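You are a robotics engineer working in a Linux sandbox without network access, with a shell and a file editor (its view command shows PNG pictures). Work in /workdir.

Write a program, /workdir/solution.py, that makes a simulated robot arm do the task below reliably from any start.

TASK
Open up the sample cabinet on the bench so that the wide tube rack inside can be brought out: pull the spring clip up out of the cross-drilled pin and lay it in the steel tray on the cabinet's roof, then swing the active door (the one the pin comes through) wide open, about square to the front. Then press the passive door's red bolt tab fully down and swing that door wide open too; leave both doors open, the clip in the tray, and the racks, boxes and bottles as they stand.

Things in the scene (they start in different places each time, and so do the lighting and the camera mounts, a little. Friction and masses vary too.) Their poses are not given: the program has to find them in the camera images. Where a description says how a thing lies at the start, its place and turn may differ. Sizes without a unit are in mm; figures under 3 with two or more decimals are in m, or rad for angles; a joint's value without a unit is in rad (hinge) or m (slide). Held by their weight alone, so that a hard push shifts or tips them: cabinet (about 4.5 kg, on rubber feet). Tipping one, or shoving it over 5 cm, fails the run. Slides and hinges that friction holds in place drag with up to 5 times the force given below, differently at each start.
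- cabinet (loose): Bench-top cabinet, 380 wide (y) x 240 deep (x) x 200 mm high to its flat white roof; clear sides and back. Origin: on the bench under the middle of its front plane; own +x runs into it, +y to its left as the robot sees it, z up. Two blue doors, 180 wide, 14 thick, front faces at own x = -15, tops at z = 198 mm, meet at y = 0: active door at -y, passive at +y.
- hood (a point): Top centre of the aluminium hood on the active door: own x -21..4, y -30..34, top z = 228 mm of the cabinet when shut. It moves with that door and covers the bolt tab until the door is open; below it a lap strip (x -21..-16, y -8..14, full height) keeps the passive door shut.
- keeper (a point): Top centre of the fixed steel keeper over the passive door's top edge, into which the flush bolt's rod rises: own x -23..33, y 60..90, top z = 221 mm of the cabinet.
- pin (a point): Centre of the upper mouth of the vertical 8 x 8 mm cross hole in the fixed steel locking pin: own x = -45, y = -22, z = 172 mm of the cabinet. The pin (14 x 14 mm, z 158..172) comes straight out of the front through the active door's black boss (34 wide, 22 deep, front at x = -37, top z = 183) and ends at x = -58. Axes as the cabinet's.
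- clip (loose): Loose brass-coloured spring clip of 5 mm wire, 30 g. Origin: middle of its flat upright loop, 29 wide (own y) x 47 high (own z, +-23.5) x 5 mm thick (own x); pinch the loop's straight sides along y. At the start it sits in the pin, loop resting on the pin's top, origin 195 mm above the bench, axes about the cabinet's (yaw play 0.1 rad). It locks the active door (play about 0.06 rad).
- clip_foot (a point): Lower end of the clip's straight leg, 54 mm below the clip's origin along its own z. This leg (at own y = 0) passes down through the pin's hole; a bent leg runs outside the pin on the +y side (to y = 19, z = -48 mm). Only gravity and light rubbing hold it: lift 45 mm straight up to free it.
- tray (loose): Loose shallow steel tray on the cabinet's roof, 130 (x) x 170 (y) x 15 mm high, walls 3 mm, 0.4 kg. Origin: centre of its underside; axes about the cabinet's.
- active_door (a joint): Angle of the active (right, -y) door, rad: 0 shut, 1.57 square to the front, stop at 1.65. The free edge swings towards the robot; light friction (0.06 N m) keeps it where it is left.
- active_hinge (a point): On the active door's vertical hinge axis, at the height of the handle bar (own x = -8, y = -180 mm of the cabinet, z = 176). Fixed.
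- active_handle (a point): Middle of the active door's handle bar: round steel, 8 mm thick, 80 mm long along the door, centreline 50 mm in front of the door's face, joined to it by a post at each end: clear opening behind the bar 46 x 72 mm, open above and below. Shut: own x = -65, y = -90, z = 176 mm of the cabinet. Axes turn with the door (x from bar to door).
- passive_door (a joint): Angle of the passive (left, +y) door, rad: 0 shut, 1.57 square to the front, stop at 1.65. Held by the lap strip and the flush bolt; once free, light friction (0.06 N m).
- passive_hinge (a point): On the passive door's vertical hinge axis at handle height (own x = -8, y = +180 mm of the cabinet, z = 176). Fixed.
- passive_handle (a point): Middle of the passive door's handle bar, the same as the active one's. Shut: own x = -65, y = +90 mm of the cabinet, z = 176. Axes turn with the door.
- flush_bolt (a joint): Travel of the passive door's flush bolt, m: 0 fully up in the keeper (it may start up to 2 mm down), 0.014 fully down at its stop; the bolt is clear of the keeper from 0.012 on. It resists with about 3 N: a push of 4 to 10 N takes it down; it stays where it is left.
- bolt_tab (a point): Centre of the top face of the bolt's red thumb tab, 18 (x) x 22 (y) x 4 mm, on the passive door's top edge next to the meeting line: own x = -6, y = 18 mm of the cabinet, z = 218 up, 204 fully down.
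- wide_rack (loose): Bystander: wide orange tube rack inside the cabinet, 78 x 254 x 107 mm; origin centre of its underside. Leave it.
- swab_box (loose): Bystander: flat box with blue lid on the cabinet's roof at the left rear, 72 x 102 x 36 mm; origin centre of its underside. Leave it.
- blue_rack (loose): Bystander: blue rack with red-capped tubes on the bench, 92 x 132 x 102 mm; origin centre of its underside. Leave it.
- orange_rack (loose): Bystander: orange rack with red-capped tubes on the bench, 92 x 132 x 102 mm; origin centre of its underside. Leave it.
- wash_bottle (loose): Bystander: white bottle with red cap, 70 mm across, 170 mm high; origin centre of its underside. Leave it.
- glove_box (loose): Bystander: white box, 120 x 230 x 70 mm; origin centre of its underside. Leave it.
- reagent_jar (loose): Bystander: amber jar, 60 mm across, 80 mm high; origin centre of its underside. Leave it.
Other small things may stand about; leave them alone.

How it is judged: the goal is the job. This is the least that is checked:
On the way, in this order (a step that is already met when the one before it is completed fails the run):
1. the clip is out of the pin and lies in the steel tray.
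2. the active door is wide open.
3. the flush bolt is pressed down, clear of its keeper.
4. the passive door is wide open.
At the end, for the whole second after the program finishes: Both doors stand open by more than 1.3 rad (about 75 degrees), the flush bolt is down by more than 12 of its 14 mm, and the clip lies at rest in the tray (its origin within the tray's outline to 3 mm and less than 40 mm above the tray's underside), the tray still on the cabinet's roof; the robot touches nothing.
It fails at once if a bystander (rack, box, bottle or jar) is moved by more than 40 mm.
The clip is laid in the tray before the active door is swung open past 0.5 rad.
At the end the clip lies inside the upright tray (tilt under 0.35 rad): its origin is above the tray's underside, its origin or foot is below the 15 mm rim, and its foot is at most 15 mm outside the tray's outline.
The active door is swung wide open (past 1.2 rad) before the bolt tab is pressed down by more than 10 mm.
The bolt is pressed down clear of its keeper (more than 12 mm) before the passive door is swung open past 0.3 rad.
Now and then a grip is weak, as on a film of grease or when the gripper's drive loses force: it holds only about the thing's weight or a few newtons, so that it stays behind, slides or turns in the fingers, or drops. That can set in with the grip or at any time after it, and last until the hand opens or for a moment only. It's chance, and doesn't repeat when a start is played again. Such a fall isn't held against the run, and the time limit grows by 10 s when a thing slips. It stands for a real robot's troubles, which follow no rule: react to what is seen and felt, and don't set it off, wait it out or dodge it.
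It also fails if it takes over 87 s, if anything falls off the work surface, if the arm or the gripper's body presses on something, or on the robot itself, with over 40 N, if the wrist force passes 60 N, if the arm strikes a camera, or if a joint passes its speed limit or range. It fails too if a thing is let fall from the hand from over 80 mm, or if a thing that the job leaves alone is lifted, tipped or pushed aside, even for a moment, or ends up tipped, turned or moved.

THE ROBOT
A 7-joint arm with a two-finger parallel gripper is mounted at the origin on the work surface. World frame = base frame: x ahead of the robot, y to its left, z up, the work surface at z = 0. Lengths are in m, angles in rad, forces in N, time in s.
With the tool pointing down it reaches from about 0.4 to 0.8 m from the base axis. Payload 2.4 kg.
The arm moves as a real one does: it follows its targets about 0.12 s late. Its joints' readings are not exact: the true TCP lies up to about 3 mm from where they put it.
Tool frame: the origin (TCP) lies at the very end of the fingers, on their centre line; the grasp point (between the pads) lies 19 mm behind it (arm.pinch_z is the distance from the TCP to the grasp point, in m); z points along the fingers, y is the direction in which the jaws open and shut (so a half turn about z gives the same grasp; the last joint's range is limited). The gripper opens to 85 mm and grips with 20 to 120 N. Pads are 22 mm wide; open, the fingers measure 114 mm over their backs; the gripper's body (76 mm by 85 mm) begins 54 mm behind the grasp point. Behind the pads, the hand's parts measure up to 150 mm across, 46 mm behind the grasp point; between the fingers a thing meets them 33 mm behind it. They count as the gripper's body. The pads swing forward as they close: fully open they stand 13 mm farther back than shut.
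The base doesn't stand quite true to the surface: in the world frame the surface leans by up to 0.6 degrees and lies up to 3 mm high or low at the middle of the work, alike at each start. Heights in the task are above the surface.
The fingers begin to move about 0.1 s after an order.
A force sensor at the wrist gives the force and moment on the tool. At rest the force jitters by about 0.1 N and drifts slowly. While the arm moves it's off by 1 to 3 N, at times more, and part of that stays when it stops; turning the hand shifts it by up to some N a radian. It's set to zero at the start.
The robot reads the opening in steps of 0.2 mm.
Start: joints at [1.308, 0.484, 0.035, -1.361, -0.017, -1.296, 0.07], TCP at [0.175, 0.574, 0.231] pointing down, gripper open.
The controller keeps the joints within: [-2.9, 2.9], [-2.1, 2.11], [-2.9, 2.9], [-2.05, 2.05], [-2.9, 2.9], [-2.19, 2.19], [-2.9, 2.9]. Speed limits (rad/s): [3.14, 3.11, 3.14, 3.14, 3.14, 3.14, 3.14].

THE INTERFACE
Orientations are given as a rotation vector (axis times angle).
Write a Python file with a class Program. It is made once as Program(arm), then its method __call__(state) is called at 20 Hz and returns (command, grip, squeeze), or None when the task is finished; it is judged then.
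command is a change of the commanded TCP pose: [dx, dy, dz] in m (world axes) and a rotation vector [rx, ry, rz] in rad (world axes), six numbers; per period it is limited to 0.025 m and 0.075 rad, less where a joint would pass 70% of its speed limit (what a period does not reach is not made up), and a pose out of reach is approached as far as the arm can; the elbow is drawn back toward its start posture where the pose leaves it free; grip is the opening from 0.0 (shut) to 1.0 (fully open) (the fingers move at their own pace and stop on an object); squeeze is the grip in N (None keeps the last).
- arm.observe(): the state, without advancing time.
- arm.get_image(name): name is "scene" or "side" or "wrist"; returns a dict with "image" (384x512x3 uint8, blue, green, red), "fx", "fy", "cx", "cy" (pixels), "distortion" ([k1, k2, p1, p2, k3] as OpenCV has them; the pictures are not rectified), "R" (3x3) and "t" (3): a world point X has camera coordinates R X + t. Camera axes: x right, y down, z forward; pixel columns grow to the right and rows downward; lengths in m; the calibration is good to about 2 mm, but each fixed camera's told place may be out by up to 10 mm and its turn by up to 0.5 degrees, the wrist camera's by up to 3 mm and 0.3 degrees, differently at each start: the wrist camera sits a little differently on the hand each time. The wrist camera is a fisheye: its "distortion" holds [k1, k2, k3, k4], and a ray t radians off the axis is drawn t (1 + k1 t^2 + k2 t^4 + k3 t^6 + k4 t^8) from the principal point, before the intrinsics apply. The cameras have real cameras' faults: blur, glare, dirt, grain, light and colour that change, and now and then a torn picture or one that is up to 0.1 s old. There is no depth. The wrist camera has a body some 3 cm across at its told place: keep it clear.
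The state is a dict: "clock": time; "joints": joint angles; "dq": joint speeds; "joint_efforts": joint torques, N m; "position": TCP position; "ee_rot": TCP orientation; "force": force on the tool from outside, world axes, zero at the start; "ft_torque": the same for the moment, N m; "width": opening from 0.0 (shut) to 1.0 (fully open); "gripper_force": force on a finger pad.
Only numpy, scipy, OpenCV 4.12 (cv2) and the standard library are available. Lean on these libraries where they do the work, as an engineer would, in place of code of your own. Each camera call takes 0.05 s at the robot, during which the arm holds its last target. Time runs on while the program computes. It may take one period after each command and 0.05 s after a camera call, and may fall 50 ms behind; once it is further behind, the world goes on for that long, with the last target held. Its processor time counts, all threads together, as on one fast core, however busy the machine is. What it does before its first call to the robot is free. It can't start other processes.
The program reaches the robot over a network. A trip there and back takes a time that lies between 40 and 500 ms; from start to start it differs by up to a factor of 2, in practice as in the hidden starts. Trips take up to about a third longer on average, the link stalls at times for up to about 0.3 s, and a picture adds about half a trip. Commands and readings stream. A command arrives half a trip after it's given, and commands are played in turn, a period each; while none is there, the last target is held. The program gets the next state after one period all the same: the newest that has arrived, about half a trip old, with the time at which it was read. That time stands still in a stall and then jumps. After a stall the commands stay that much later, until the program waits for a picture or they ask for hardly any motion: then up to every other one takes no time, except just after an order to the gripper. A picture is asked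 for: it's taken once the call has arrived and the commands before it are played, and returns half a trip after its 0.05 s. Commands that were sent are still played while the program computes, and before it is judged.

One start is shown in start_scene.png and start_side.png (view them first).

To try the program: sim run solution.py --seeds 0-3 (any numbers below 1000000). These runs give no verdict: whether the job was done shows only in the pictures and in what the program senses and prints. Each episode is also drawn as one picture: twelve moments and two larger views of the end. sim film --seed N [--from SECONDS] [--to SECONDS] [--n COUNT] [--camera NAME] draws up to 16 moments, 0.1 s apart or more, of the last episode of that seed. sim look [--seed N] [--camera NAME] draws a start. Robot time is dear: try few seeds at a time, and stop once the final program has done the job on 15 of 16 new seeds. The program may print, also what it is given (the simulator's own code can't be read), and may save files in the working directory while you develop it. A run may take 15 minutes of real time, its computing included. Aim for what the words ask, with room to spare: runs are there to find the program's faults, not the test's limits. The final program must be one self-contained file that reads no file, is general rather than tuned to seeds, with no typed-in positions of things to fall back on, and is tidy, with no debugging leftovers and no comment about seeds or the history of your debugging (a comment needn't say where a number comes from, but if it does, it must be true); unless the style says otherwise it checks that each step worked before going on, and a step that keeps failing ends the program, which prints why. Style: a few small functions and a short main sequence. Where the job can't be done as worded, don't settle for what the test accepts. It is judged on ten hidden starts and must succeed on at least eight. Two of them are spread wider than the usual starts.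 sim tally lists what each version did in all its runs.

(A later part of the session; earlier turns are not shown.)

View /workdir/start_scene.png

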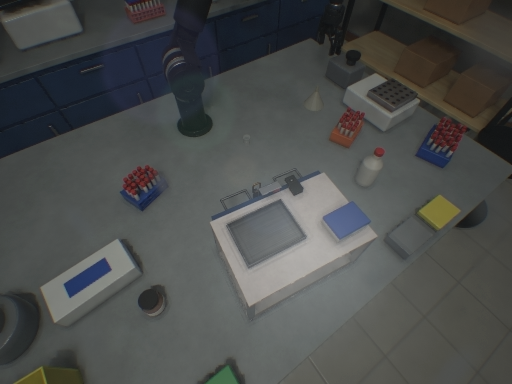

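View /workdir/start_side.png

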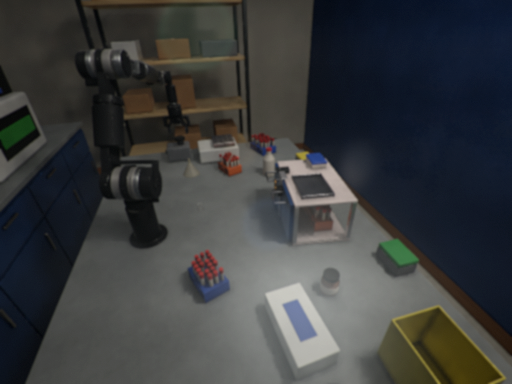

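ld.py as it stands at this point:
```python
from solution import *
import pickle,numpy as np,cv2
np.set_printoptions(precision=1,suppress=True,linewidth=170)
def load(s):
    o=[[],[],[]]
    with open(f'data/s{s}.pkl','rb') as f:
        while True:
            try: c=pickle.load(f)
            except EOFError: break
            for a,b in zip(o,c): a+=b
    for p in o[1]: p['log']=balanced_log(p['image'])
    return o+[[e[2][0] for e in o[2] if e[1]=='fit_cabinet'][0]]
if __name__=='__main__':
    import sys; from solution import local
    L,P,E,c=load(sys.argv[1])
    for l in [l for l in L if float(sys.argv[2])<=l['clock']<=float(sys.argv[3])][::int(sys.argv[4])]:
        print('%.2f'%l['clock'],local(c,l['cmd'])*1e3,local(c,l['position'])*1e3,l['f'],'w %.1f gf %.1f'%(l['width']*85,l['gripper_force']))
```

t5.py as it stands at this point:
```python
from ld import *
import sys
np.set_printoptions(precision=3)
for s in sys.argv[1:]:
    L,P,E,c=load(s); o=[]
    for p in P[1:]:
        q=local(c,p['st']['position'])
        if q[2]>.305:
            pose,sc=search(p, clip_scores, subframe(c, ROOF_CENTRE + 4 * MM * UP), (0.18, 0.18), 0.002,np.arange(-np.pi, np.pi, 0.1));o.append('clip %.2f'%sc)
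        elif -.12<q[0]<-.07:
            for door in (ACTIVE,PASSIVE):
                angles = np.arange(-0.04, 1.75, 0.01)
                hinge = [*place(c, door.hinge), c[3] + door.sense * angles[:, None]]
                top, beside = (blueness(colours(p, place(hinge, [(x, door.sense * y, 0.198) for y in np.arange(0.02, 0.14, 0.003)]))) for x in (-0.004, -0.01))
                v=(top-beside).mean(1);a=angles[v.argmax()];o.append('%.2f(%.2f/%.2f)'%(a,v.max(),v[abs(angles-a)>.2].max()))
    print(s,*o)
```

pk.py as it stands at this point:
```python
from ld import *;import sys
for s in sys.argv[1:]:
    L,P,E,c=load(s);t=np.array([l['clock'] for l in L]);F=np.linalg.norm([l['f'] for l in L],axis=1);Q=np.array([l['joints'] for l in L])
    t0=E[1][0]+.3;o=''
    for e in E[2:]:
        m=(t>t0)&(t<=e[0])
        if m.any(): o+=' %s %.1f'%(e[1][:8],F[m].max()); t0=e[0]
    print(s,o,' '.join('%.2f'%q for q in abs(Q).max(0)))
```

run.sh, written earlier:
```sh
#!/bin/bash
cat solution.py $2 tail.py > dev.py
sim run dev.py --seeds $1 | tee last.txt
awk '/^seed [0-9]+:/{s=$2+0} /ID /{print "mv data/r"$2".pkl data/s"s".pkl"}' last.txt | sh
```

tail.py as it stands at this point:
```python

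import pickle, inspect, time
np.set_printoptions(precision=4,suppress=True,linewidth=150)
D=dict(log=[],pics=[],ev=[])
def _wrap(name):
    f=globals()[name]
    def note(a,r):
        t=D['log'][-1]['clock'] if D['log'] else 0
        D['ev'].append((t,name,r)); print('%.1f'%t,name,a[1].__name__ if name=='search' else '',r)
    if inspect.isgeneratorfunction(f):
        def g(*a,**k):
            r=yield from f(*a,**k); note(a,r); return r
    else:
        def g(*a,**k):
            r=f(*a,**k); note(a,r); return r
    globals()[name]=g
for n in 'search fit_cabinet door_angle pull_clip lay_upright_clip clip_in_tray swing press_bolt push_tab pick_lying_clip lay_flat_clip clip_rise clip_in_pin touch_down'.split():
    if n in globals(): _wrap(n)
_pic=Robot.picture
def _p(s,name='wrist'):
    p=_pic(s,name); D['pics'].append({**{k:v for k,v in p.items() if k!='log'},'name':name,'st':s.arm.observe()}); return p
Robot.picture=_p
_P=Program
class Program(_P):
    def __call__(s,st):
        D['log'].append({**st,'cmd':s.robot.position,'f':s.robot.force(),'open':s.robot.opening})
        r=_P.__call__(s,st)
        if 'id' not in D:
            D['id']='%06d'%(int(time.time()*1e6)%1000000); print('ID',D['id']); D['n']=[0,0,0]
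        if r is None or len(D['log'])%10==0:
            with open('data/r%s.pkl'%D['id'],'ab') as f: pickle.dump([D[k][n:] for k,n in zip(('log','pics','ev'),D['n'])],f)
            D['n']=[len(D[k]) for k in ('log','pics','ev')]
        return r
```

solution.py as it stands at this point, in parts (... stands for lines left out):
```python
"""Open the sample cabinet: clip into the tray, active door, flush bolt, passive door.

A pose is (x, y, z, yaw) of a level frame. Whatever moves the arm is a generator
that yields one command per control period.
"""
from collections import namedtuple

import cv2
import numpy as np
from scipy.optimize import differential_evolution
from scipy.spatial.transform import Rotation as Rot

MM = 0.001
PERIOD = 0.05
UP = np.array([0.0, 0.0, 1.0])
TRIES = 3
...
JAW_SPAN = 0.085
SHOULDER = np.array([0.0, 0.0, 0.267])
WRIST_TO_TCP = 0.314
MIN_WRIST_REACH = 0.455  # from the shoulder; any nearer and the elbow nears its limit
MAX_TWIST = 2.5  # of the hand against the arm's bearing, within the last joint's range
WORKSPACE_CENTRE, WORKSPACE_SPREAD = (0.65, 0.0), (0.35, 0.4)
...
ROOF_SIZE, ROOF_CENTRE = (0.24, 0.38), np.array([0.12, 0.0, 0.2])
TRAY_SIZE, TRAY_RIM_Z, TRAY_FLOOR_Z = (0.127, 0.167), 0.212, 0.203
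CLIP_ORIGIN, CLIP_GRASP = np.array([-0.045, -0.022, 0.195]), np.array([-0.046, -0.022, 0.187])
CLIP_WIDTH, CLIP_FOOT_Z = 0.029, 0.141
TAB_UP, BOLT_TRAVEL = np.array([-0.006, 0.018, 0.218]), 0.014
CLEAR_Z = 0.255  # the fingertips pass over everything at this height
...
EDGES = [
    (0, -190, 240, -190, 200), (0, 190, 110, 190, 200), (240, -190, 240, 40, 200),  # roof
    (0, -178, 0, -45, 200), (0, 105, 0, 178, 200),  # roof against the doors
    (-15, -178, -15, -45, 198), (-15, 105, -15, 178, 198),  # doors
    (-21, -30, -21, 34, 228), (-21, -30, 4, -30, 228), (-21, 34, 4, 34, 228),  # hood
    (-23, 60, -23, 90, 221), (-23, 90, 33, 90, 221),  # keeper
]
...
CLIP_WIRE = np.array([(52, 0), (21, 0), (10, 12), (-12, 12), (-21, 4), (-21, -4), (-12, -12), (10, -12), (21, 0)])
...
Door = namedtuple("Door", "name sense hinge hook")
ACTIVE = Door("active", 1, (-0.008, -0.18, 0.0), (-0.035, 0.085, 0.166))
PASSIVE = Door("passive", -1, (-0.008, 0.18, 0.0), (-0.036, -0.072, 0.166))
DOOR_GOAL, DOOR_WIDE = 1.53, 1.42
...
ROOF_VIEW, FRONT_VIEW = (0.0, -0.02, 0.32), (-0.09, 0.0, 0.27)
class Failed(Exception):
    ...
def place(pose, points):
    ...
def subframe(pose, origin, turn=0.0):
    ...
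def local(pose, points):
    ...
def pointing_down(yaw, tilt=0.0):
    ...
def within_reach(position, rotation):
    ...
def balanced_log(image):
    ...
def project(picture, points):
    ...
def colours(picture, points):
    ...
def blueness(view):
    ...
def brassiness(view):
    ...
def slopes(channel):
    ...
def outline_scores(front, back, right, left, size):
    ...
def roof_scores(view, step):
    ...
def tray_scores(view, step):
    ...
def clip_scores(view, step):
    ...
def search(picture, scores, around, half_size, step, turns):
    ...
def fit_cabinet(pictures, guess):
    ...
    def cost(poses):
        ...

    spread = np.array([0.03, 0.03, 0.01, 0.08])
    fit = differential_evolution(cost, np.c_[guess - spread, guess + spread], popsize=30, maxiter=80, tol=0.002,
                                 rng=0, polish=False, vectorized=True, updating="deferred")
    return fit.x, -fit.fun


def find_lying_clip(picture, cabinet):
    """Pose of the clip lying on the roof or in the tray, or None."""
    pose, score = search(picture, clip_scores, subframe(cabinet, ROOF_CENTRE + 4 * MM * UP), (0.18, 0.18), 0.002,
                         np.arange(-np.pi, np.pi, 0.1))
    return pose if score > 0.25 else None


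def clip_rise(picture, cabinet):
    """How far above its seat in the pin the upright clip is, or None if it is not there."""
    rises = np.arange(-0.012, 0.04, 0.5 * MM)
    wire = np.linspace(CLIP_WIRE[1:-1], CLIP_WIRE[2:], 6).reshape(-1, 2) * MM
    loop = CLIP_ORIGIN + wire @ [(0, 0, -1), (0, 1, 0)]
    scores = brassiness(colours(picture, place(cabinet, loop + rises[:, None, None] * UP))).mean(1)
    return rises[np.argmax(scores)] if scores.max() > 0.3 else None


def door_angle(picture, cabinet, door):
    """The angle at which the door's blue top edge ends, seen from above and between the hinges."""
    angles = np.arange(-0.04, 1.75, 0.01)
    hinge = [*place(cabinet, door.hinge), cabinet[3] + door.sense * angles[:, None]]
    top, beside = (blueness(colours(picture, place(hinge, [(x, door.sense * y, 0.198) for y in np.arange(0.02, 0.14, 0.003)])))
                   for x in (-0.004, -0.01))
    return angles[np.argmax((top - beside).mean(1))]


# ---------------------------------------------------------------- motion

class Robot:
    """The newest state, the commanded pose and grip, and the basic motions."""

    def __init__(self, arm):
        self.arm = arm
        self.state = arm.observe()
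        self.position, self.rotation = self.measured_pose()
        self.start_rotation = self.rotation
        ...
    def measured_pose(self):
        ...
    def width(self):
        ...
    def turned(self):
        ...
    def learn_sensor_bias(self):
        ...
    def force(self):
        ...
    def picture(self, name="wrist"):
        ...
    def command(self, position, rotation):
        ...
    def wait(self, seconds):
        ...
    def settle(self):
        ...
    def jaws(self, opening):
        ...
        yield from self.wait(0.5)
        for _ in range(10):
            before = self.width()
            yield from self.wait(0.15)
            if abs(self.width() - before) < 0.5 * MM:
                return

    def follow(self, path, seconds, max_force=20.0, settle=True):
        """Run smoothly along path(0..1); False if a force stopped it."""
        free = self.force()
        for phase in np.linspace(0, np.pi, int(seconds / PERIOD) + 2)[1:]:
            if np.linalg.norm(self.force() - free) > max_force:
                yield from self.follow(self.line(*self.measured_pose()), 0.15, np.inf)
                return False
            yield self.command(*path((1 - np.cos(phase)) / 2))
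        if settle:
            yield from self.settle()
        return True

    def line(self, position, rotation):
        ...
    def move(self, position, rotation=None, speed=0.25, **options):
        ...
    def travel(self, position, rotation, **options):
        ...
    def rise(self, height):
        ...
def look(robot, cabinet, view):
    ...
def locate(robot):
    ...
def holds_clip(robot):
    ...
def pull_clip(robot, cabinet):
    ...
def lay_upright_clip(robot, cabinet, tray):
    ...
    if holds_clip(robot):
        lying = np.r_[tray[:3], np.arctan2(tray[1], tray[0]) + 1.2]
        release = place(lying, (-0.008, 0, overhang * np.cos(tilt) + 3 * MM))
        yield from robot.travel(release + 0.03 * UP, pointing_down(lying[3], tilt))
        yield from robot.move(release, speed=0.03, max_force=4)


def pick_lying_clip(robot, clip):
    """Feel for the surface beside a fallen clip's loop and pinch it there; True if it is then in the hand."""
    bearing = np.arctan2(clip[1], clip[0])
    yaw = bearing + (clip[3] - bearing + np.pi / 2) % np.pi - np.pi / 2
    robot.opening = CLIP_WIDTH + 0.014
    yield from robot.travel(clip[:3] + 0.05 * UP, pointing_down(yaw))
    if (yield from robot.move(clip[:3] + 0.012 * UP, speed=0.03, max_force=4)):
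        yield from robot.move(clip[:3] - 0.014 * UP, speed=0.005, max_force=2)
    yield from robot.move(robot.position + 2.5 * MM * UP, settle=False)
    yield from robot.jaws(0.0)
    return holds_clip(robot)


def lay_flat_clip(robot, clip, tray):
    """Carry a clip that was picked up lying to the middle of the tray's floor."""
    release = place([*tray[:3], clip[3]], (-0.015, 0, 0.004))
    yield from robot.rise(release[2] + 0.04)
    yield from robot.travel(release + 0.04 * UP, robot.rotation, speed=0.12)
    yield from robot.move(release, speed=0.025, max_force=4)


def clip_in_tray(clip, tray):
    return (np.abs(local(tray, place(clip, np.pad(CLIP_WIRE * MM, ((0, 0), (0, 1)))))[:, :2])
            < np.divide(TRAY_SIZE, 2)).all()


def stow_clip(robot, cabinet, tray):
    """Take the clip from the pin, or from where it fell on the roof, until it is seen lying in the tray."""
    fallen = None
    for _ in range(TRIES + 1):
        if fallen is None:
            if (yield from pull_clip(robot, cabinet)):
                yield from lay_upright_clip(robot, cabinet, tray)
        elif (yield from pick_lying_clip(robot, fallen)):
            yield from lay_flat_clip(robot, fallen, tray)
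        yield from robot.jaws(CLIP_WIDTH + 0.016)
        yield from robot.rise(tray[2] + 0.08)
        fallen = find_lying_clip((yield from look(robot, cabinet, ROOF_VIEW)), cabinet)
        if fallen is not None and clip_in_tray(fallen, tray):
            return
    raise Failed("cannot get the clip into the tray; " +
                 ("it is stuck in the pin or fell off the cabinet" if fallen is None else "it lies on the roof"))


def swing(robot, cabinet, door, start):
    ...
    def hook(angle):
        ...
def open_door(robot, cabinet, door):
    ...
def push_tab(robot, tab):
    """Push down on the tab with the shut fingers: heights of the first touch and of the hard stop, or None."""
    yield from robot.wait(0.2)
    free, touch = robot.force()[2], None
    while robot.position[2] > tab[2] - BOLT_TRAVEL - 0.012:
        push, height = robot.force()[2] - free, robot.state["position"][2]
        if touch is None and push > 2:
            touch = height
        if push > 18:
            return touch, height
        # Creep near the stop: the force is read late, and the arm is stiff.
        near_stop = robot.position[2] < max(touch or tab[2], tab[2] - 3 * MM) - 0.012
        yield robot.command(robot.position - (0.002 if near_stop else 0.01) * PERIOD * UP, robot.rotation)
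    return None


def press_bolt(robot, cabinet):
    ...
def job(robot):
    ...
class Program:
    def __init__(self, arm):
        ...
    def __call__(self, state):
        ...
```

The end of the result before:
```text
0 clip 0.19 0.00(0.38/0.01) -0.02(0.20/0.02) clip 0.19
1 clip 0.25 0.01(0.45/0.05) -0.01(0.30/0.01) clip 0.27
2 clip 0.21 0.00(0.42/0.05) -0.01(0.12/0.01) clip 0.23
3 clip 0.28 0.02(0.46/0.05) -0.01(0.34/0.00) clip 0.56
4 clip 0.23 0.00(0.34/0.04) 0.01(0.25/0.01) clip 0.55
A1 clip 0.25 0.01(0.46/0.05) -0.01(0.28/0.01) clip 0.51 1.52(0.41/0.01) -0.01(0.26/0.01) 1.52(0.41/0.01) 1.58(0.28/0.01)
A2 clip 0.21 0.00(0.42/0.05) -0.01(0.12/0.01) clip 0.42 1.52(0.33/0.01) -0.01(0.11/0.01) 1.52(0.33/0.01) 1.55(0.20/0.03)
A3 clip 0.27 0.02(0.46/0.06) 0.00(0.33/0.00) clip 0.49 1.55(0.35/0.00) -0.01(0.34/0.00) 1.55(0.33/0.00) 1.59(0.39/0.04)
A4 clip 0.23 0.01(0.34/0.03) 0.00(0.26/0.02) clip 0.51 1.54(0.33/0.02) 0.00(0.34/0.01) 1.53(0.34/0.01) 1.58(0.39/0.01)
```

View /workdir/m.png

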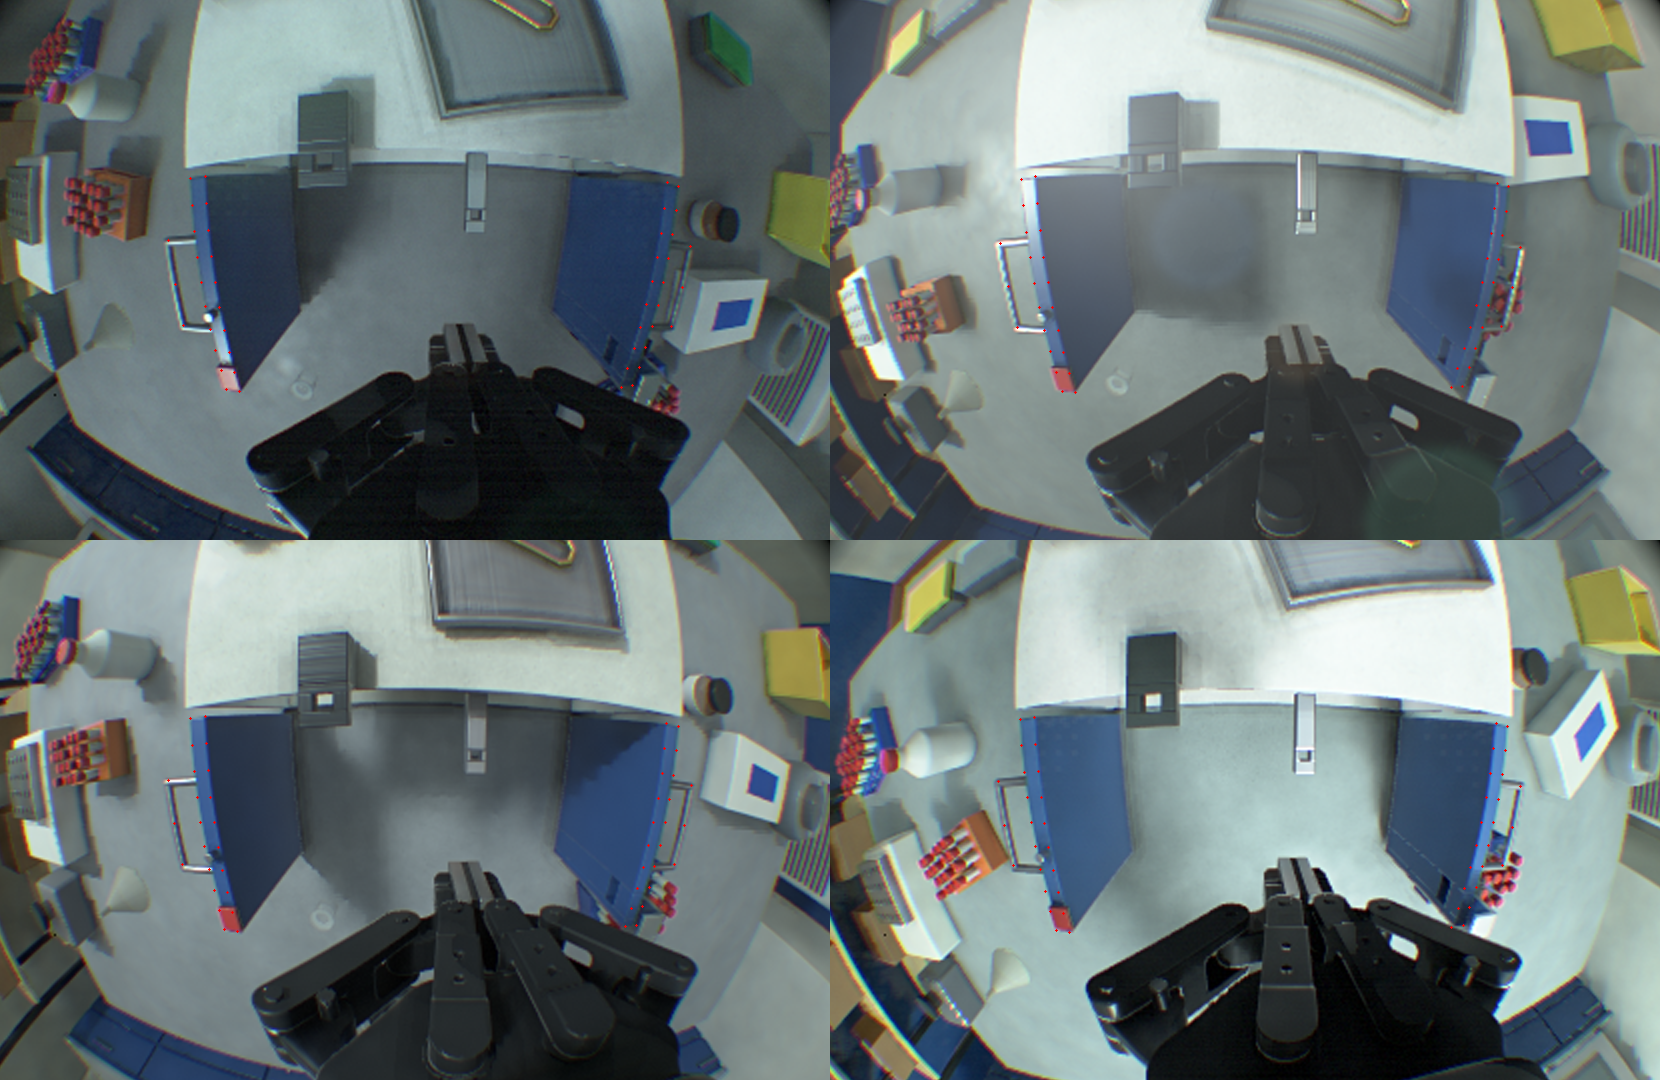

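```bash
cd /workdir; python3 - <<'E'
s=open('solution.py').read()
a=s.index('def find_lying_clip');b=s.index('def clip_rise')
s=s[:a]+'''def find_lying_clip(picture, cabinet):
    """Pose of the clip lying on the roof or in the tray, or None."""
    roof = subframe(cabinet, ROOF_CENTRE + 4 * MM * UP)
    corners = np.array([(-1, -1, 0), (-1, 1, 0), (1, 1, 0), (1, -1, 0)]) * (*ROOF_SIZE, 0) * 0.48
    outline = project(picture, place(roof, np.linspace(corners, np.roll(corners, -1, 0), 10, axis=1)))
    on_roof = cv2.fillPoly(np.zeros_like(picture["log"]), [outline.reshape(-1, 2).astype(np.int32)], (1, 1, 1))
    pose, score = search({**picture, "log": picture["log"] * on_roof}, clip_scores, roof, (0.18, 0.18), 0.002,
                         np.arange(-np.pi, np.pi, 0.1))
    return pose if score > 0.17 else None


'''+s[b:]
a=s.index('def door_angle');b=s.index('# ---------------------------------------------------------------- motion')
s=s[:a]+'''def door_angle(picture, cabinet, door):
    """The door's angle, seen from between the hinges: its blue ends at an edge of its top, the inner one in glare."""
    angles = np.arange(-0.04, 1.75, 0.01)
    frames = [*place(cabinet, door.hinge), cabinet[3] + door.sense * angles[:, None]]

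    def blue(x):
        line = np.linspace((x, door.sense * 0.02, 0.198), (x, door.sense * 0.14, 0.198), 40)
        return blueness(colours(picture, place(frames, line))).mean(1)

    steps = [np.maximum(blue(edge + 3 * MM) - blue(edge - 3 * MM), 0) for edge in (-7 * MM, 7 * MM)]
    return angles[np.argmax(sum(steps))]


'''+s[b:]
open('solution.py','w').write(s)
s=open('tail.py').read()
s=s.replace("        if r is None or len","        if r is None: s.robot.picture('scene')\n        if r is None or len")
open('tail.py','w').write(s)
E
cat > t5.py <<'E'
from ld import *
import sys,solution
S=solution.search
def s2(*a):
    r=S(*a);o.append('clip %.2f'%r[1]);return r
solution.search=s2
for s in sys.argv[1:]:
    L,P,E,c=load(s); o=[]
    for p in P[1:]:
        q=local(c,p['st']['position'])
        if p['name']!='wrist': continue
        if q[2]>.305: find_lying_clip(p,c)
        elif -.12<q[0]<-.07: o+=['%.2f'%door_angle(p,c,d) for d in (ACTIVE,PASSIVE)]
    print(s,*o)
E
python3 t5.py 0 1 2 3 4 A1 A2 A3 A4
cat > drop.py <<'E'

_lay=lay_upright_clip; _first=[1]
def lay_upright_clip(robot,cabinet,tray):
    if not _first:
        yield from _lay(robot,cabinet,tray); return
    _first.pop()
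    k=min([(.5079,0),(.555,1),(.4752,2),(.5097,3),(.564,4)],key=lambda a:abs(a[0]-cabinet[0]))[1]
    if k==3: tray=subframe(cabinet,(.07,-.15,.2))
    if k==2: tray=subframe(cabinet,(.075,.06,.2))
    for c in _lay(robot,cabinet,tray):
        p=local(cabinet,robot.position)
        if [p[2]>.215,p[2]>.26,0,0,p[0]>-.01][k]: robot.opening=.035
        yield c
E
./run.sh 0-4 drop.py | grep -v 'search [rt]'
```

```text
0 clip 0.14 0.00 -0.01 clip 0.15
1 clip 0.17 0.01 -0.01 clip 0.18
2 clip 0.12 0.00 -0.01 clip 0.12
3 clip 0.16 0.02 -0.01 clip 0.56
4 clip 0.16 0.00 0.00 clip 0.55
A1 clip 0.17 0.01 -0.01 clip 0.51 1.51 -0.01 1.51 1.59
A2 clip 0.12 0.00 -0.01 clip 0.42 1.53 -0.01 1.53 1.58
A3 clip 0.15 0.02 0.00 clip 0.49 1.54 -0.01 1.54 1.59
A4 clip 0.14 0.01 0.00 clip 0.51 1.54 0.00 1.53 1.58
seed 0: ran (69.3 s, 0.93 s of it while the program computed)
  peaks (forces smoothed over 0.04 s; joint_speed as a share of its limit): {'wrist_N': 21.5, 'joint_speed': 0.62}
  printed:
    ID 042621
    6.2 fit_cabinet  (array([ 0.508 ,  0.0562,  0.0051, -0.2189]), np.float64(0.3658054769039154))
    9.1 clip_rise  -0.00049999999999999
    10.2 clip_rise  0.018500000000000027
    10.2 pull_clip  True
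    15.7 lay_upright_clip  None
    20.4 search clip_scores (array([ 0.6928, -0.1529,  0.2091,  1.1395]), 0.14810916781425476)
    24.1 clip_rise  -0.006999999999999996
    25.3 clip_rise  0.012500000000000022
    25.3 pull_clip  True
    31.2 lay_upright_clip  None
    36.3 search clip_scores (array([ 0.5953, -0.0442,  0.2091,  1.2395]), 0.4575359523296356)
    36.3 clip_in_tray  True
    44.5 swing  None
    48.7 door_angle  1.5000000000000002
    54.7 push_tab  (np.float64(0.2198280205186378), np.float64(0.2067168831048103))
    55.5 press_bolt  None
    64.1 swing  None
    67.3 door_angle  1.5500000000000003
seed 1: ran (76.47 s, 1.34 s of it while the program computed)
  peaks (forces smoothed over 0.04 s; joint_speed as a share of its limit): {'wrist_N': 12.68, 'joint_speed': 0.7}
  printed:
    ID 125407
    7.5 fit_cabinet  (array([0.5551, 0.0088, 0.0039, 0.1943]), np.float64(0.384293794631958))
    10.8 clip_rise  0.0015000000000000117
    12.0 clip_rise  0.02100000000000003
    12.0 pull_clip  True
    17.4 lay_upright_clip  None
    21.1 search clip_scores (array([ 0.8083, -0.1085,  0.2079,  1.5527]), 0.19821299612522125)
    21.1 clip_in_tray  False
    34.2 pick_lying_clip  False
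    39.4 search clip_scores (array([ 0.7958, -0.0508,  0.2079, -1.1473]), 0.23409314453601837)
    39.4 clip_in_tray  False
    51.3 pick_lying_clip  False
    56.0 search clip_scores (array([ 0.8084, -0.1065,  0.2079,  1.5527]), 0.22546809911727905)
    56.0 clip_in_tray  False
    68.9 pick_lying_clip  False
    74.2 search clip_scores (array([ 0.7565, -0.0136,  0.2079,  1.7527]), 0.07135602831840515)
    Stopped: cannot get the clip into the tray; it is stuck in the pin or fell off the cabinet
seed 2: stopped at 44.53 s: the force at the wrist passed 60 N (44.53 s, 0.88 s of it while the program computed)
  peaks (forces smoothed over 0.04 s; joint_speed as a share of its limit): {'wrist_N': 61.22, 'joint_speed': 0.61}
  printed:
    ID 961525
    7.7 fit_cabinet  (array([ 0.4752, -0.1252,  0.0031, -0.1875]), np.float64(0.3886885344982147))
    11.0 clip_rise  0.0010000000000000113
    12.3 clip_rise  0.019000000000000027
    12.3 pull_clip  True
    18.3 lay_upright_clip  None
    23.3 search clip_scores (array([ 0.5467, -0.0948,  0.2071,  1.0709]), 0.34685268998146057)
    23.3 clip_in_tray  False
    32.6 pick_lying_clip  False
    37.2 search clip_scores (array([ 0.5309, -0.0847,  0.2071,  0.8709]), 0.3264425992965698)
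    37.2 clip_in_tray  False
seed 3: ran (71.13 s, 0.88 s of it while the program computed)
  peaks (forces smoothed over 0.04 s; joint_speed as a share of its limit): {'wrist_N': 23.26, 'joint_speed': 0.64}
  printed:
    ID 903886
    7.5 fit_cabinet  (array([ 0.5097, -0.0113,  0.0047,  0.0314]), np.float64(0.4235817492008209))
    10.9 clip_rise  0.0005000000000000109
    12.2 clip_rise  0.019500000000000028
    12.2 pull_clip  True
    17.8 lay_upright_clip  None
    22.2 search clip_scores (array([ 0.5736, -0.1693,  0.2087,  0.9898]), 0.40755894780158997)
    22.2 clip_in_tray  False
    32.4 pick_lying_clip  True
    36.1 lay_flat_clip  None
    39.1 search clip_scores (array([ 0.6173, -0.0736,  0.2087,  0.9898]), 0.5250865817070007)
    39.1 clip_in_tray  True
    47.4 swing  None
    50.5 door_angle  1.5100000000000002
    56.6 push_tab  (np.float64(0.2192301287558869), np.float64(0.20656810756551747))
    57.6 press_bolt  None
    65.4 swing  None
    68.7 door_angle  1.5600000000000003
seed 4: ran (65.19 s, 0.87 s of it while the program computed)
  peaks (forces smoothed over 0.04 s; joint_speed as a share of its limit): {'wrist_N': 21.45, 'joint_speed': 0.54}
  printed:
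    ID 964114
    6.7 fit_cabinet  (array([ 0.5641, -0.0364,  0.0011, -0.188 ]), np.float64(0.44462600350379944))
    9.8 clip_rise  -0.00049999999999999
    10.9 clip_rise  0.018500000000000027
    10.9 pull_clip  True
    16.6 lay_upright_clip  None
    20.3 search clip_scores (array([ 0.6588, -0.0842,  0.2051, -2.9296]), 0.5374212265014648)
    20.3 clip_in_tray  False
    27.6 pick_lying_clip  True
    30.7 lay_flat_clip  None
    33.0 search clip_scores (array([ 0.7037, -0.1216,  0.2051, -2.9296]), 0.4828481674194336)
    33.0 clip_in_tray  True
    41.8 swing  None
    45.0 door_angle  1.5200000000000002
    50.5 push_tab  (np.float64(0.21948816618882452), np.float64(0.20652818993978883))
    51.4 press_bolt  None
    59.9 swing  None
    63.1 door_angle  1.5600000000000003
seed 0 drawn, picture: /workdir/pics/film_20_0.png
seed 1 drawn, picture: /workdir/pics/film_20_1.png
seed 2 drawn, picture: /workdir/pics/film_20_2.png
seed 3 drawn, picture: /workdir/pics/film_20_3.png
seed 4 drawn, picture: /workdir/pics/film_20_4.png
5 run
```

```bash
cd /workdir; python3 ld.py 2 24 34 5; python3 ld.py 2 40 45 3; python3 - <<'E'
from ld import *
o=[]
for s in (1,2):
    L,P,E,c=load(s); v=[p for p in P if p['name']=='wrist' and local(c,p['st']['position'])[2]>.305][1:3]
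    r=[p['image'][30:260,120:400] for p in v]+[cv2.cvtColor((brassiness(v[0]['log'])*255).astype('u1'),8)[30:260,120:400]]
    o.append(cv2.resize(np.hstack(r),None,fx=2.2,fy=2.2,interpolation=cv2.INTER_CUBIC))
cv2.imwrite('m.png',np.vstack(o))
E
```

View /workdir/m.png

```text
24.12 [  0.2 -19.9 319.9] [  0. -20. 320.] [0.1 0.  0.1] w 45.0 gf 0.0
24.37 [  5.1 -15.  314.8] [  0. -20. 320.] [-0.   0.1  0.2] w 45.0 gf 0.0
24.62 [ 16.2  -4.2 303.5] [  1.6 -18.7 317.9] [ 0.1 -0.3  0.3] w 43.0 gf 0.0
24.87 [ 30.8  10.1 288.6] [  9.9 -10.3 309.3] [-0.3  0.5 -0.1] w 43.0 gf 0.0
25.06 [ 45.7  24.7 273.3] [ 19.7  -0.7 299.1] [-0.6  0.1 -0.1] w 43.0 gf 0.0
25.38 [ 57.7  36.4 261.1] [ 36.   15.9 281.8] [ 0.2  0.1 -1. ] w 43.0 gf 0.0
25.62 [ 64.   42.6 254.6] [ 48.2  27.5 270. ] [-0.5 -0.2  0.3] w 43.0 gf 0.0
25.88 [ 64.6  43.1 254. ] [ 59.1  38.  258.4] [-0.2  0.2  0. ] w 43.0 gf 0.0
26.12 [ 64.6  43.1 254. ] [ 63.9  43.3 253.9] [-0.2 -0.5  0.2] w 43.0 gf 0.0
26.35 [ 64.6  43.1 254. ] [ 64.5  42.9 254.2] [-0.3 -0.3  0. ] w 43.0 gf 0.0
26.62 [ 64.6  43.1 254. ] [ 64.6  43.1 254.1] [-0.2 -0.2 -0.1] w 43.0 gf 0.0
26.87 [ 64.6  43.1 254. ] [ 64.6  43.1 254. ] [-0.3 -0.4 -0.1] w 43.0 gf 0.0
27.12 [ 64.6  43.1 254. ] [ 64.6  43.1 254. ] [-0.3 -0.4 -0. ] w 43.0 gf 0.0
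27.37 [ 64.6  43.1 253.5] [ 64.7  43.2 254. ] [-0.3 -0.4 -0. ] w 43.0 gf 0.0
27.62 [ 64.6  43.1 247.6] [ 64.7  43.2 254. ] [-0.3 -0.5 -0.1] w 43.0 gf 0.0
27.88 [ 64.6  43.1 237.3] [ 65.1  43.2 252.9] [-0.4 -0.4 -0.1] w 43.0 gf 0.0
28.11 [ 64.6  43.1 226.2] [ 65.   43.2 245.9] [-0.1 -0.   0.3] w 43.0 gf 0.0
28.36 [ 64.6  43.1 218.2] [ 64.6  43.1 234.9] [-0.1 -0.3  0.2] w 43.0 gf 0.0
28.62 [ 64.6  43.1 216. ] [ 64.5  43.1 223.5] [0.1 0.  0.3] w 43.0 gf 0.0
28.87 [ 64.6  43.1 216. ] [ 64.5  43.1 217.2] [ 0.3 -0.   0.2] w 43.0 gf 0.0
29.12 [ 64.6  43.1 215.9] [ 64.3  43.1 215.9] [ 0.  -0.1  0.2] w 43.0 gf 0.0
29.37 [ 64.6  43.1 215.5] [ 63.8  43.1 215.5] [ 0.  -0.1  0. ] w 43.0 gf 0.0
29.61 [ 64.6  43.1 214.9] [ 64.2  43.1 215.6] [ 0.  -0.1  0.2] w 43.0 gf 0.0
29.86 [ 64.6  43.1 214. ] [ 64.4  43.1 215.3] [-0.2 -0.1  0.2] w 43.0 gf 0.0
30.12 [ 64.6  43.1 212.8] [ 64.5  43.1 214.7] [-0.1 -0.3  0.1] w 43.0 gf 0.0
30.36 [ 64.6  43.1 211.4] [ 64.8  43.1 214. ] [-0.1 -0.2  0.1] w 43.0 gf 0.0
30.61 [ 64.6  43.1 209.8] [ 65.3  43.2 213.1] [-0.1 -0.2  0.1] w 43.0 gf 0.0
30.63 [ 64.6  43.1 208.1] [ 65.3  43.2 213. ] [-0.3 -0.1  0.2] w 43.0 gf 0.0
31.12 [ 65.3  43.1 212.1] [ 65.4  43.1 211.9] [-1.8  0.7 10.6] w 43.0 gf 5.5
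31.37 [ 65.3  43.1 213.6] [ 65.8  43.1 211.4] [-3.1  1.4 17.3] w 43.0 gf 8.1
31.62 [ 65.3  43.1 214.6] [ 65.7  43.  211.7] [-1.8  0.8 11.8] w 43.0 gf 2.7
31.88 [ 65.3  43.1 214.6] [ 64.6  43.  212.2] [ 0.6 -0.5 -0.4] w 43.0 gf 0.5
32.12 [ 65.3  43.1 214.6] [ 65.   43.2 213.6] [-0.1  0.  -0.1] w 40.6 gf 0.0
32.36 [ 65.3  43.1 214.6] [ 65.7  42.7 215. ] [ 1.3 -1.3  4.4] w 5.0 gf 0.9
32.62 [ 65.3  43.1 214.6] [ 65.4  43.3 214.9] [-0.3 -0.  -0.1] w 0.0 gf 0.0
32.86 [ 65.3  43.1 214.6] [ 65.2  43.2 215. ] [-0.2 -0.  -0.1] w 0.0 gf 0.0
33.12 [ 65.3  43.1 214.6] [ 64.9  43.3 214.8] [-0.4  0.   0.4] w 24.5 gf 0.0
33.36 [ 65.3  43.1 214.6] [ 64.8  43.  214.4] [-0.3 -0.  -0. ] w 45.0 gf 0.0
33.62 [ 65.3  43.1 226.4] [ 64.9  43.  214.4] [-0.3 -0.   0.1] w 45.0 gf 0.0
33.86 [ 65.3  43.1 271.2] [ 65.3  43.1 215.4] [-0.4 -0.1 -0.1] w 45.0 gf 0.0
40.04 [ 47.2  50.1 247.6] [ 47.2  50.  253.9] [-0.2  0.  -0. ] w 43.0 gf 0.0
40.17 [ 47.2  50.1 241.7] [ 47.8  50.1 253.2] [-0.1 -0.3 -0.1] w 43.0 gf 0.0
40.33 [ 47.2  50.1 235. ] [ 48.3  50.2 250.1] [0.  0.  0.1] w 43.0 gf 0.0
40.49 [ 47.2  50.1 228.3] [ 47.7  50.1 243.8] [-0.   0.3  0.2] w 43.0 gf 0.0
40.64 [ 47.2  50.1 222.4] [ 47.4  50.1 237.6] [ 0.1 -0.  -0.4] w 43.0 gf 0.0
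40.79 [ 47.2  50.1 218.2] [ 47.5  50.1 231.5] [ 0.  -0.   0.5] w 43.0 gf 0.0
40.94 [ 47.2  50.1 216.1] [ 47.3  50.1 225.1] [ 0.2 -0.1  0. ] w 43.0 gf 0.0
41.06 [ 47.2  50.1 216. ] [ 47.3  50.1 221. ] [-0.3 -0.3  0. ] w 43.0 gf 0.0
41.24 [ 47.2  50.1 216. ] [ 47.4  50.1 218.8] [-1.9  1.1 16.1] w 43.0 gf 7.6
41.39 [ 47.2  50.1 216. ] [ 47.4  50.1 218.8] [-4.2  1.5 18.3] w 43.0 gf 8.9
41.52 [ 47.2  50.1 216. ] [ 47.4  50.1 218.7] [-4.1  1.6 19.6] w 43.0 gf 10.0
41.69 [ 47.2  50.1 216. ] [ 47.3  50.1 218.7] [-3.4  1.5 21.1] w 43.0 gf 10.7
41.83 [ 47.2  50.1 216. ] [ 47.3  50.1 218.7] [-2.8  1.5 22.4] w 43.0 gf 11.4
41.97 [ 47.2  50.1 216. ] [ 47.3  50.1 218.7] [-2.7  1.5 22.3] w 43.0 gf 11.2
42.12 [ 47.2  50.1 216. ] [ 47.3  50.1 218.7] [-2.9  1.5 22.6] w 43.0 gf 11.3
42.28 [ 47.2  50.1 216. ] [ 47.3  50.1 218.7] [-3.   1.5 22.7] w 43.0 gf 11.3
42.43 [ 47.2  50.1 216. ] [ 47.3  50.1 218.7] [-3.   1.6 22.8] w 43.0 gf 11.3
42.58 [ 47.3  50.1 218.7] [ 47.3  50.1 218.7] [-3.2  1.6 22.8] w 43.0 gf 11.4
42.73 [ 47.3  50.1 218.5] [ 47.3  50.1 218.7] [-3.2  1.5 22.8] w 43.0 gf 11.4
42.88 [ 47.3  50.1 218.3] [ 47.3  50.1 218.7] [-3.3  1.7 23. ] w 43.0 gf 11.4
43.04 [ 47.3  50.1 218. ] [ 47.3  50.1 218.7] [-3.3  1.6 23.2] w 43.0 gf 11.7
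43.15 [ 47.3  50.1 217.6] [ 47.3  50.1 218.7] [-3.4  1.7 23.8] w 43.0 gf 12.0
43.33 [ 47.3  50.1 217.7] [ 47.3  50.1 218.6] [-3.2  1.6 25.2] w 43.0 gf 12.9
43.47 [ 47.3  50.1 218.6] [ 47.3  50.1 218.6] [-3.7  2.  27.3] w 43.0 gf 13.8
43.63 [ 47.3  50.1 219.3] [ 47.3  50.1 218.5] [-4.3  2.1 29.9] w 43.0 gf 14.9
43.78 [ 47.3  50.1 220.5] [ 47.4  50.1 218.7] [-5.   2.  25.8] w 43.0 gf 12.2
43.80 [ 47.3  50.1 221.1] [ 47.4  50.1 218.7] [-4.8  2.  24.3] w 43.0 gf 12.1
44.09 [ 47.3  50.1 221.1] [ 47.4  50.1 218.8] [-3.1  1.2 16.7] w 43.0 gf 7.8
44.24 [ 47.3  50.1 221.1] [ 47.3  50.1 218.9] [-2.1  0.9 13.8] w 43.0 gf 5.8
```

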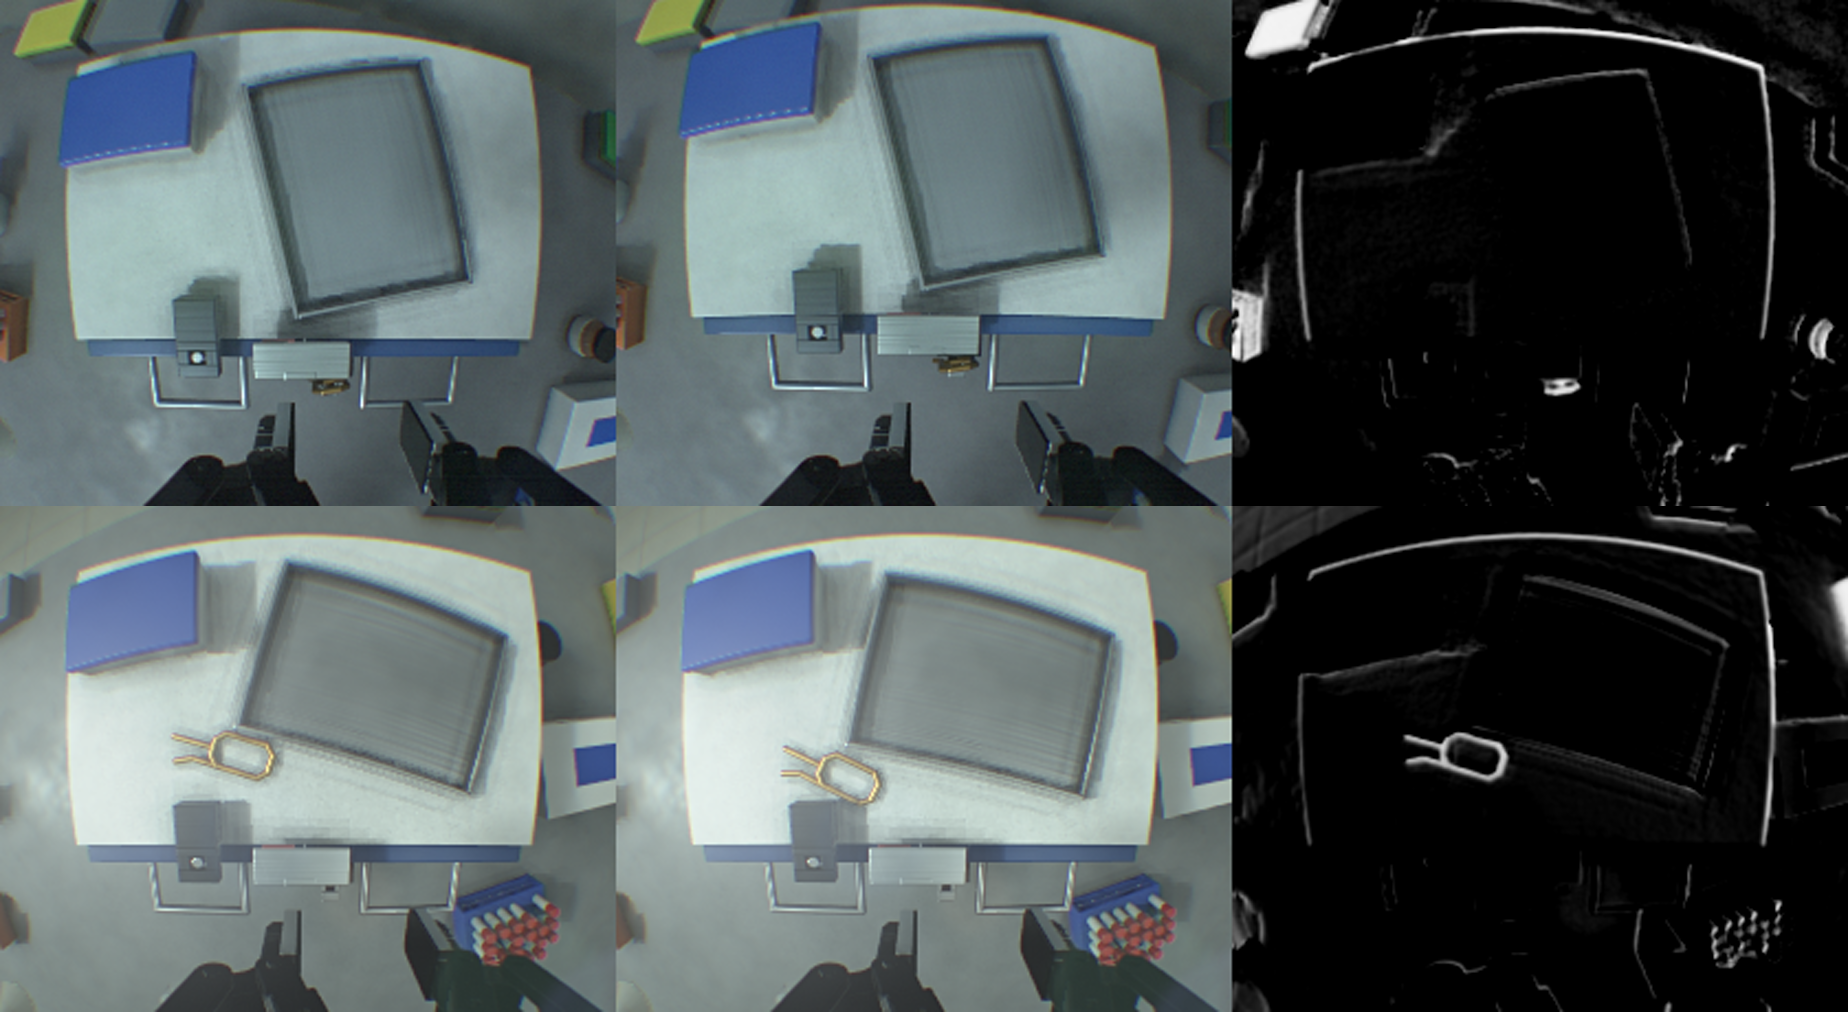

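```bash
cd /workdir; python3 - <<'E'
s=open('solution.py').read()
def rep(a,b):
    global s
    assert s.count(a)==1,a
    s=s.replace(a,b)
def between(a,b,t):
    global s
    i=s.index(a);j=s.index(b,i);s=s[:i]+t+s[j:]
rep('''    corners = np.array([(-1, -1, 0), (-1, 1, 0), (1, 1, 0), (1, -1, 0)]) * (*ROOF_SIZE, 0) * 0.48
''','''    x, y = np.divide(ROOF_SIZE, 2) - 0.012  # the lens gives the roof's edges a yellow fringe
    corners = np.array([(-x, -y, 0), (-x, y, 0), (x, y, 0), (x, -y, 0)])
''')
rep("from collections import namedtuple\n","from collections import namedtuple\nfrom itertools import chain\n")
between("    def follow(","    def line(",'''    def glide(self, path, seconds):
        for phase in np.linspace(0, np.pi, int(seconds / PERIOD) + 2)[1:]:
            yield self.command(*path((1 - np.cos(phase)) / 2))

    def guarded(self, commands, max_force):
        """Play the commands; if the force changes by more than max_force, give way and return False."""
        free = self.force()
        for command in commands:
            yield command
            if np.linalg.norm(self.force() - free) > max_force:
                yield from self.glide(self.line(*self.measured_pose()), 0.15)
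                yield from self.wait(0.5)
                yield from self.settle()
                return False
        return True

    def follow(self, path, seconds, max_force=20.0, settle=True):
        """Run smoothly along path(0..1); False if a force stopped it."""
        return (yield from self.guarded(chain(self.glide(path, seconds), self.settle() if settle else ()), max_force))

    def sink(self, speed):
        return self.command(self.position - speed * PERIOD * UP, self.rotation)

    def feel_down(self, depth, speed=0.005):
        """Creep down until the fingers touch something."""
        yield from self.guarded((self.sink(speed) for _ in range(round(depth / speed / PERIOD))), 2.0)

''')
rep("yield robot.command(robot.position - (0.002 if near_stop else 0.01) * PERIOD * UP, robot.rotation)","yield robot.sink(0.002 if near_stop else 0.01)")
between("def pick_lying_clip","def clip_in_tray",'''def finger_room(points, cabinet, tray):
    """Least level distance from the points to the tray's wall, the hood and the keeper."""
    def outside(offsets, half_size):
        return (np.abs(offsets) - half_size).max(1)

    wall = np.abs(outside(local(tray, points)[:, :2], np.divide(TRAY_SIZE, 2)))
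    return np.min([wall, *(outside(local(cabinet, points)[:, :2] - centre, half) for centre, half in FITTINGS)])


def pick_lying_clip(robot, clip, cabinet, tray):
    """Pinch a fallen clip across its loop, or by one side of it if the other is hemmed in; True if it is held."""
    left, right = (finger_room(place(clip, [(x, side * 0.026, 0) for x in (-0.008, 0, 0.008)]), cabinet, tray)
                   for side in (1, -1))
    needed = 8 * MM
    if (left > needed) == (right > needed):
        grasp, robot.opening, lift = clip[:3], CLIP_WIDTH + 0.014, 2.5 * MM
    else:
        grasp, robot.opening, lift = place(clip, (0, np.sign(left - right) * 0.012, 0)), 0.017, 1.2 * MM
    hover = 0.014 if max(left, right) > needed else 0.03
    bearing = np.arctan2(clip[1], clip[0])
    yaw = bearing + (clip[3] - bearing + np.pi / 2) % np.pi - np.pi / 2
    yield from robot.travel(grasp + 0.05 * UP, pointing_down(yaw))
    if (yield from robot.move(grasp + hover * UP, speed=0.03, max_force=4)):
        yield from robot.feel_down(hover + 0.014)
    yield from robot.move(robot.position + lift * UP, settle=False)  # the pads swing down as they close
    yield from robot.jaws(0.0)
    return robot.width() > 2 * MM


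def lay_flat_clip(robot, clip, tray):
    """Carry a clip that was just picked up lying to the middle of the tray's floor."""
    shift = tray[:2] - place(clip, (0.015, 0, 0))[:2]
    release = np.r_[robot.position[:2] + shift, tray[2] + 3 * MM]
    yield from robot.rise(release[2] + 0.04)
    yield from robot.travel(release + 0.04 * UP, robot.rotation, speed=0.12)
    yield from robot.move(release, speed=0.025, max_force=4)


''')
rep("pick_lying_clip(robot, fallen))","pick_lying_clip(robot, fallen, cabinet, tray))")
rep("robot.jaws(CLIP_WIDTH + 0.016)","robot.jaws(robot.width() + 0.015)")
rep("CLEAR_Z = ","FITTINGS = [((-0.0085, 0.002), (0.0125, 0.032)), ((0.005, 0.075), (0.028, 0.015))]  # hood, keeper: centre, half size\nCLEAR_Z = ")
rep('''        if touch is None and push > 2:
            touch = height
''','''        if touch is None and push > 2:
            touch = height
''')
open('solution.py','w').write(s)
E
python3 t5.py 0 1 2 3 4 A1 A2 A3 A4;  ./run.sh 1-2 drop.py | grep -v 'search [rt]'; python3 pk.py 1 2
```

```text
0 clip 0.07 0.00 -0.01 clip 0.08 clip 0.46 1.50 0.00 1.50 1.55
1 clip 0.07 0.01 -0.01 clip 0.08 clip 0.09
2 clip 0.07 0.00 -0.01 clip 0.35 clip 0.33
3 clip 0.16 0.02 -0.01 clip 0.40 clip 0.53 1.51 -0.01 1.51 1.56
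4 clip 0.06 0.00 0.00 clip 0.54 clip 0.48 1.52 0.00 1.52 1.56
A1 clip 0.06 0.01 -0.01 clip 0.51 1.51 -0.01 1.51 1.59
A2 clip 0.07 0.00 -0.01 clip 0.42 1.53 -0.01 1.53 1.58
A3 clip 0.12 0.02 0.00 clip 0.49 1.54 -0.01 1.54 1.59
A4 clip 0.06 0.01 0.00 clip 0.51 1.54 0.00 1.53 1.58
seed 1: ran (66.44 s, 0.86 s of it while the program computed)
  peaks (forces smoothed over 0.04 s; joint_speed as a share of its limit): {'wrist_N': 22.04, 'joint_speed': 0.51}
  printed:
    ID 803342
    7.4 fit_cabinet  (array([0.5551, 0.009 , 0.0036, 0.1938]), np.float64(0.3846609592437744))
    10.5 clip_rise  0.002000000000000012
    11.7 clip_rise  0.02100000000000003
    11.7 pull_clip  True
    17.2 lay_upright_clip  None
    20.9 search clip_scores (array([ 0.7549, -0.0159,  0.2076,  1.7522]), 0.08043798804283142)
    24.0 clip_rise  0.012000000000000021
    25.2 clip_rise  0.031000000000000038
    25.2 pull_clip  True
    30.8 lay_upright_clip  None
    34.5 search clip_scores (array([ 0.6693, -0.0236,  0.2076,  1.2522]), 0.5204495191574097)
    34.5 clip_in_tray  True
    43.3 swing  None
    46.4 door_angle  1.5000000000000002
    52.3 push_tab  (np.float64(0.2196054862781221), np.float64(0.206530031225294))
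    53.1 press_bolt  None
    61.2 swing  None
    64.3 door_angle  1.5800000000000003
seed 2: ran (75.73 s, 0.82 s of it while the program computed)
  peaks (forces smoothed over 0.04 s; joint_speed as a share of its limit): {'wrist_N': 22.38, 'joint_speed': 0.61}
  printed:
    ID 814211
    7.7 fit_cabinet  (array([ 0.4752, -0.1252,  0.0031, -0.1875]), np.float64(0.3886885344982147))
    11.4 clip_rise  0.0010000000000000113
    12.7 clip_rise  0.018000000000000026
    12.7 pull_clip  True
    18.5 lay_upright_clip  None
    23.3 search clip_scores (array([ 0.5467, -0.0948,  0.2071,  1.0709]), 0.3272736072540283)
    23.3 clip_in_tray  False
    34.8 pick_lying_clip  True
    38.6 lay_flat_clip  None
    43.0 search clip_scores (array([ 0.5765, -0.2114,  0.2071,  1.0709]), 0.46588197350502014)
    43.0 clip_in_tray  True
    51.9 swing  None
    55.9 door_angle  1.5100000000000002
    61.8 push_tab  (np.float64(0.2191164151544307), np.float64(0.206521130130282))
    62.7 press_bolt  None
    70.4 swing  None
    73.5 door_angle  1.5500000000000003
seed 1 drawn, picture: /workdir/pics/film_22_1.png
seed 2 drawn, picture: /workdir/pics/film_22_2.png
2 run
1  clip_ris 1.2 clip_ris 2.1 lay_upri 3.8 search 4.1 clip_ris 2.2 clip_ris 4.4 lay_upri 5.2 search 4.2 swing 3.4 door_ang 1.2 push_tab 18.8 press_bo 22.5 swing 9.1 door_ang 2.3 1.31 0.65 0.45 1.81 0.81 1.55 2.11
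2  clip_ris 1.1 clip_ris 0.9 lay_upri 1.8 search 2.0 pick_lyi 19.2 lay_flat 1.4 search 1.1 swing 8.1 door_ang 6.8 push_tab 18.5 press_bo 22.7 swing 7.2 door_ang 5.7 1.31 0.52 0.54 1.93 0.96 1.50 2.09
```

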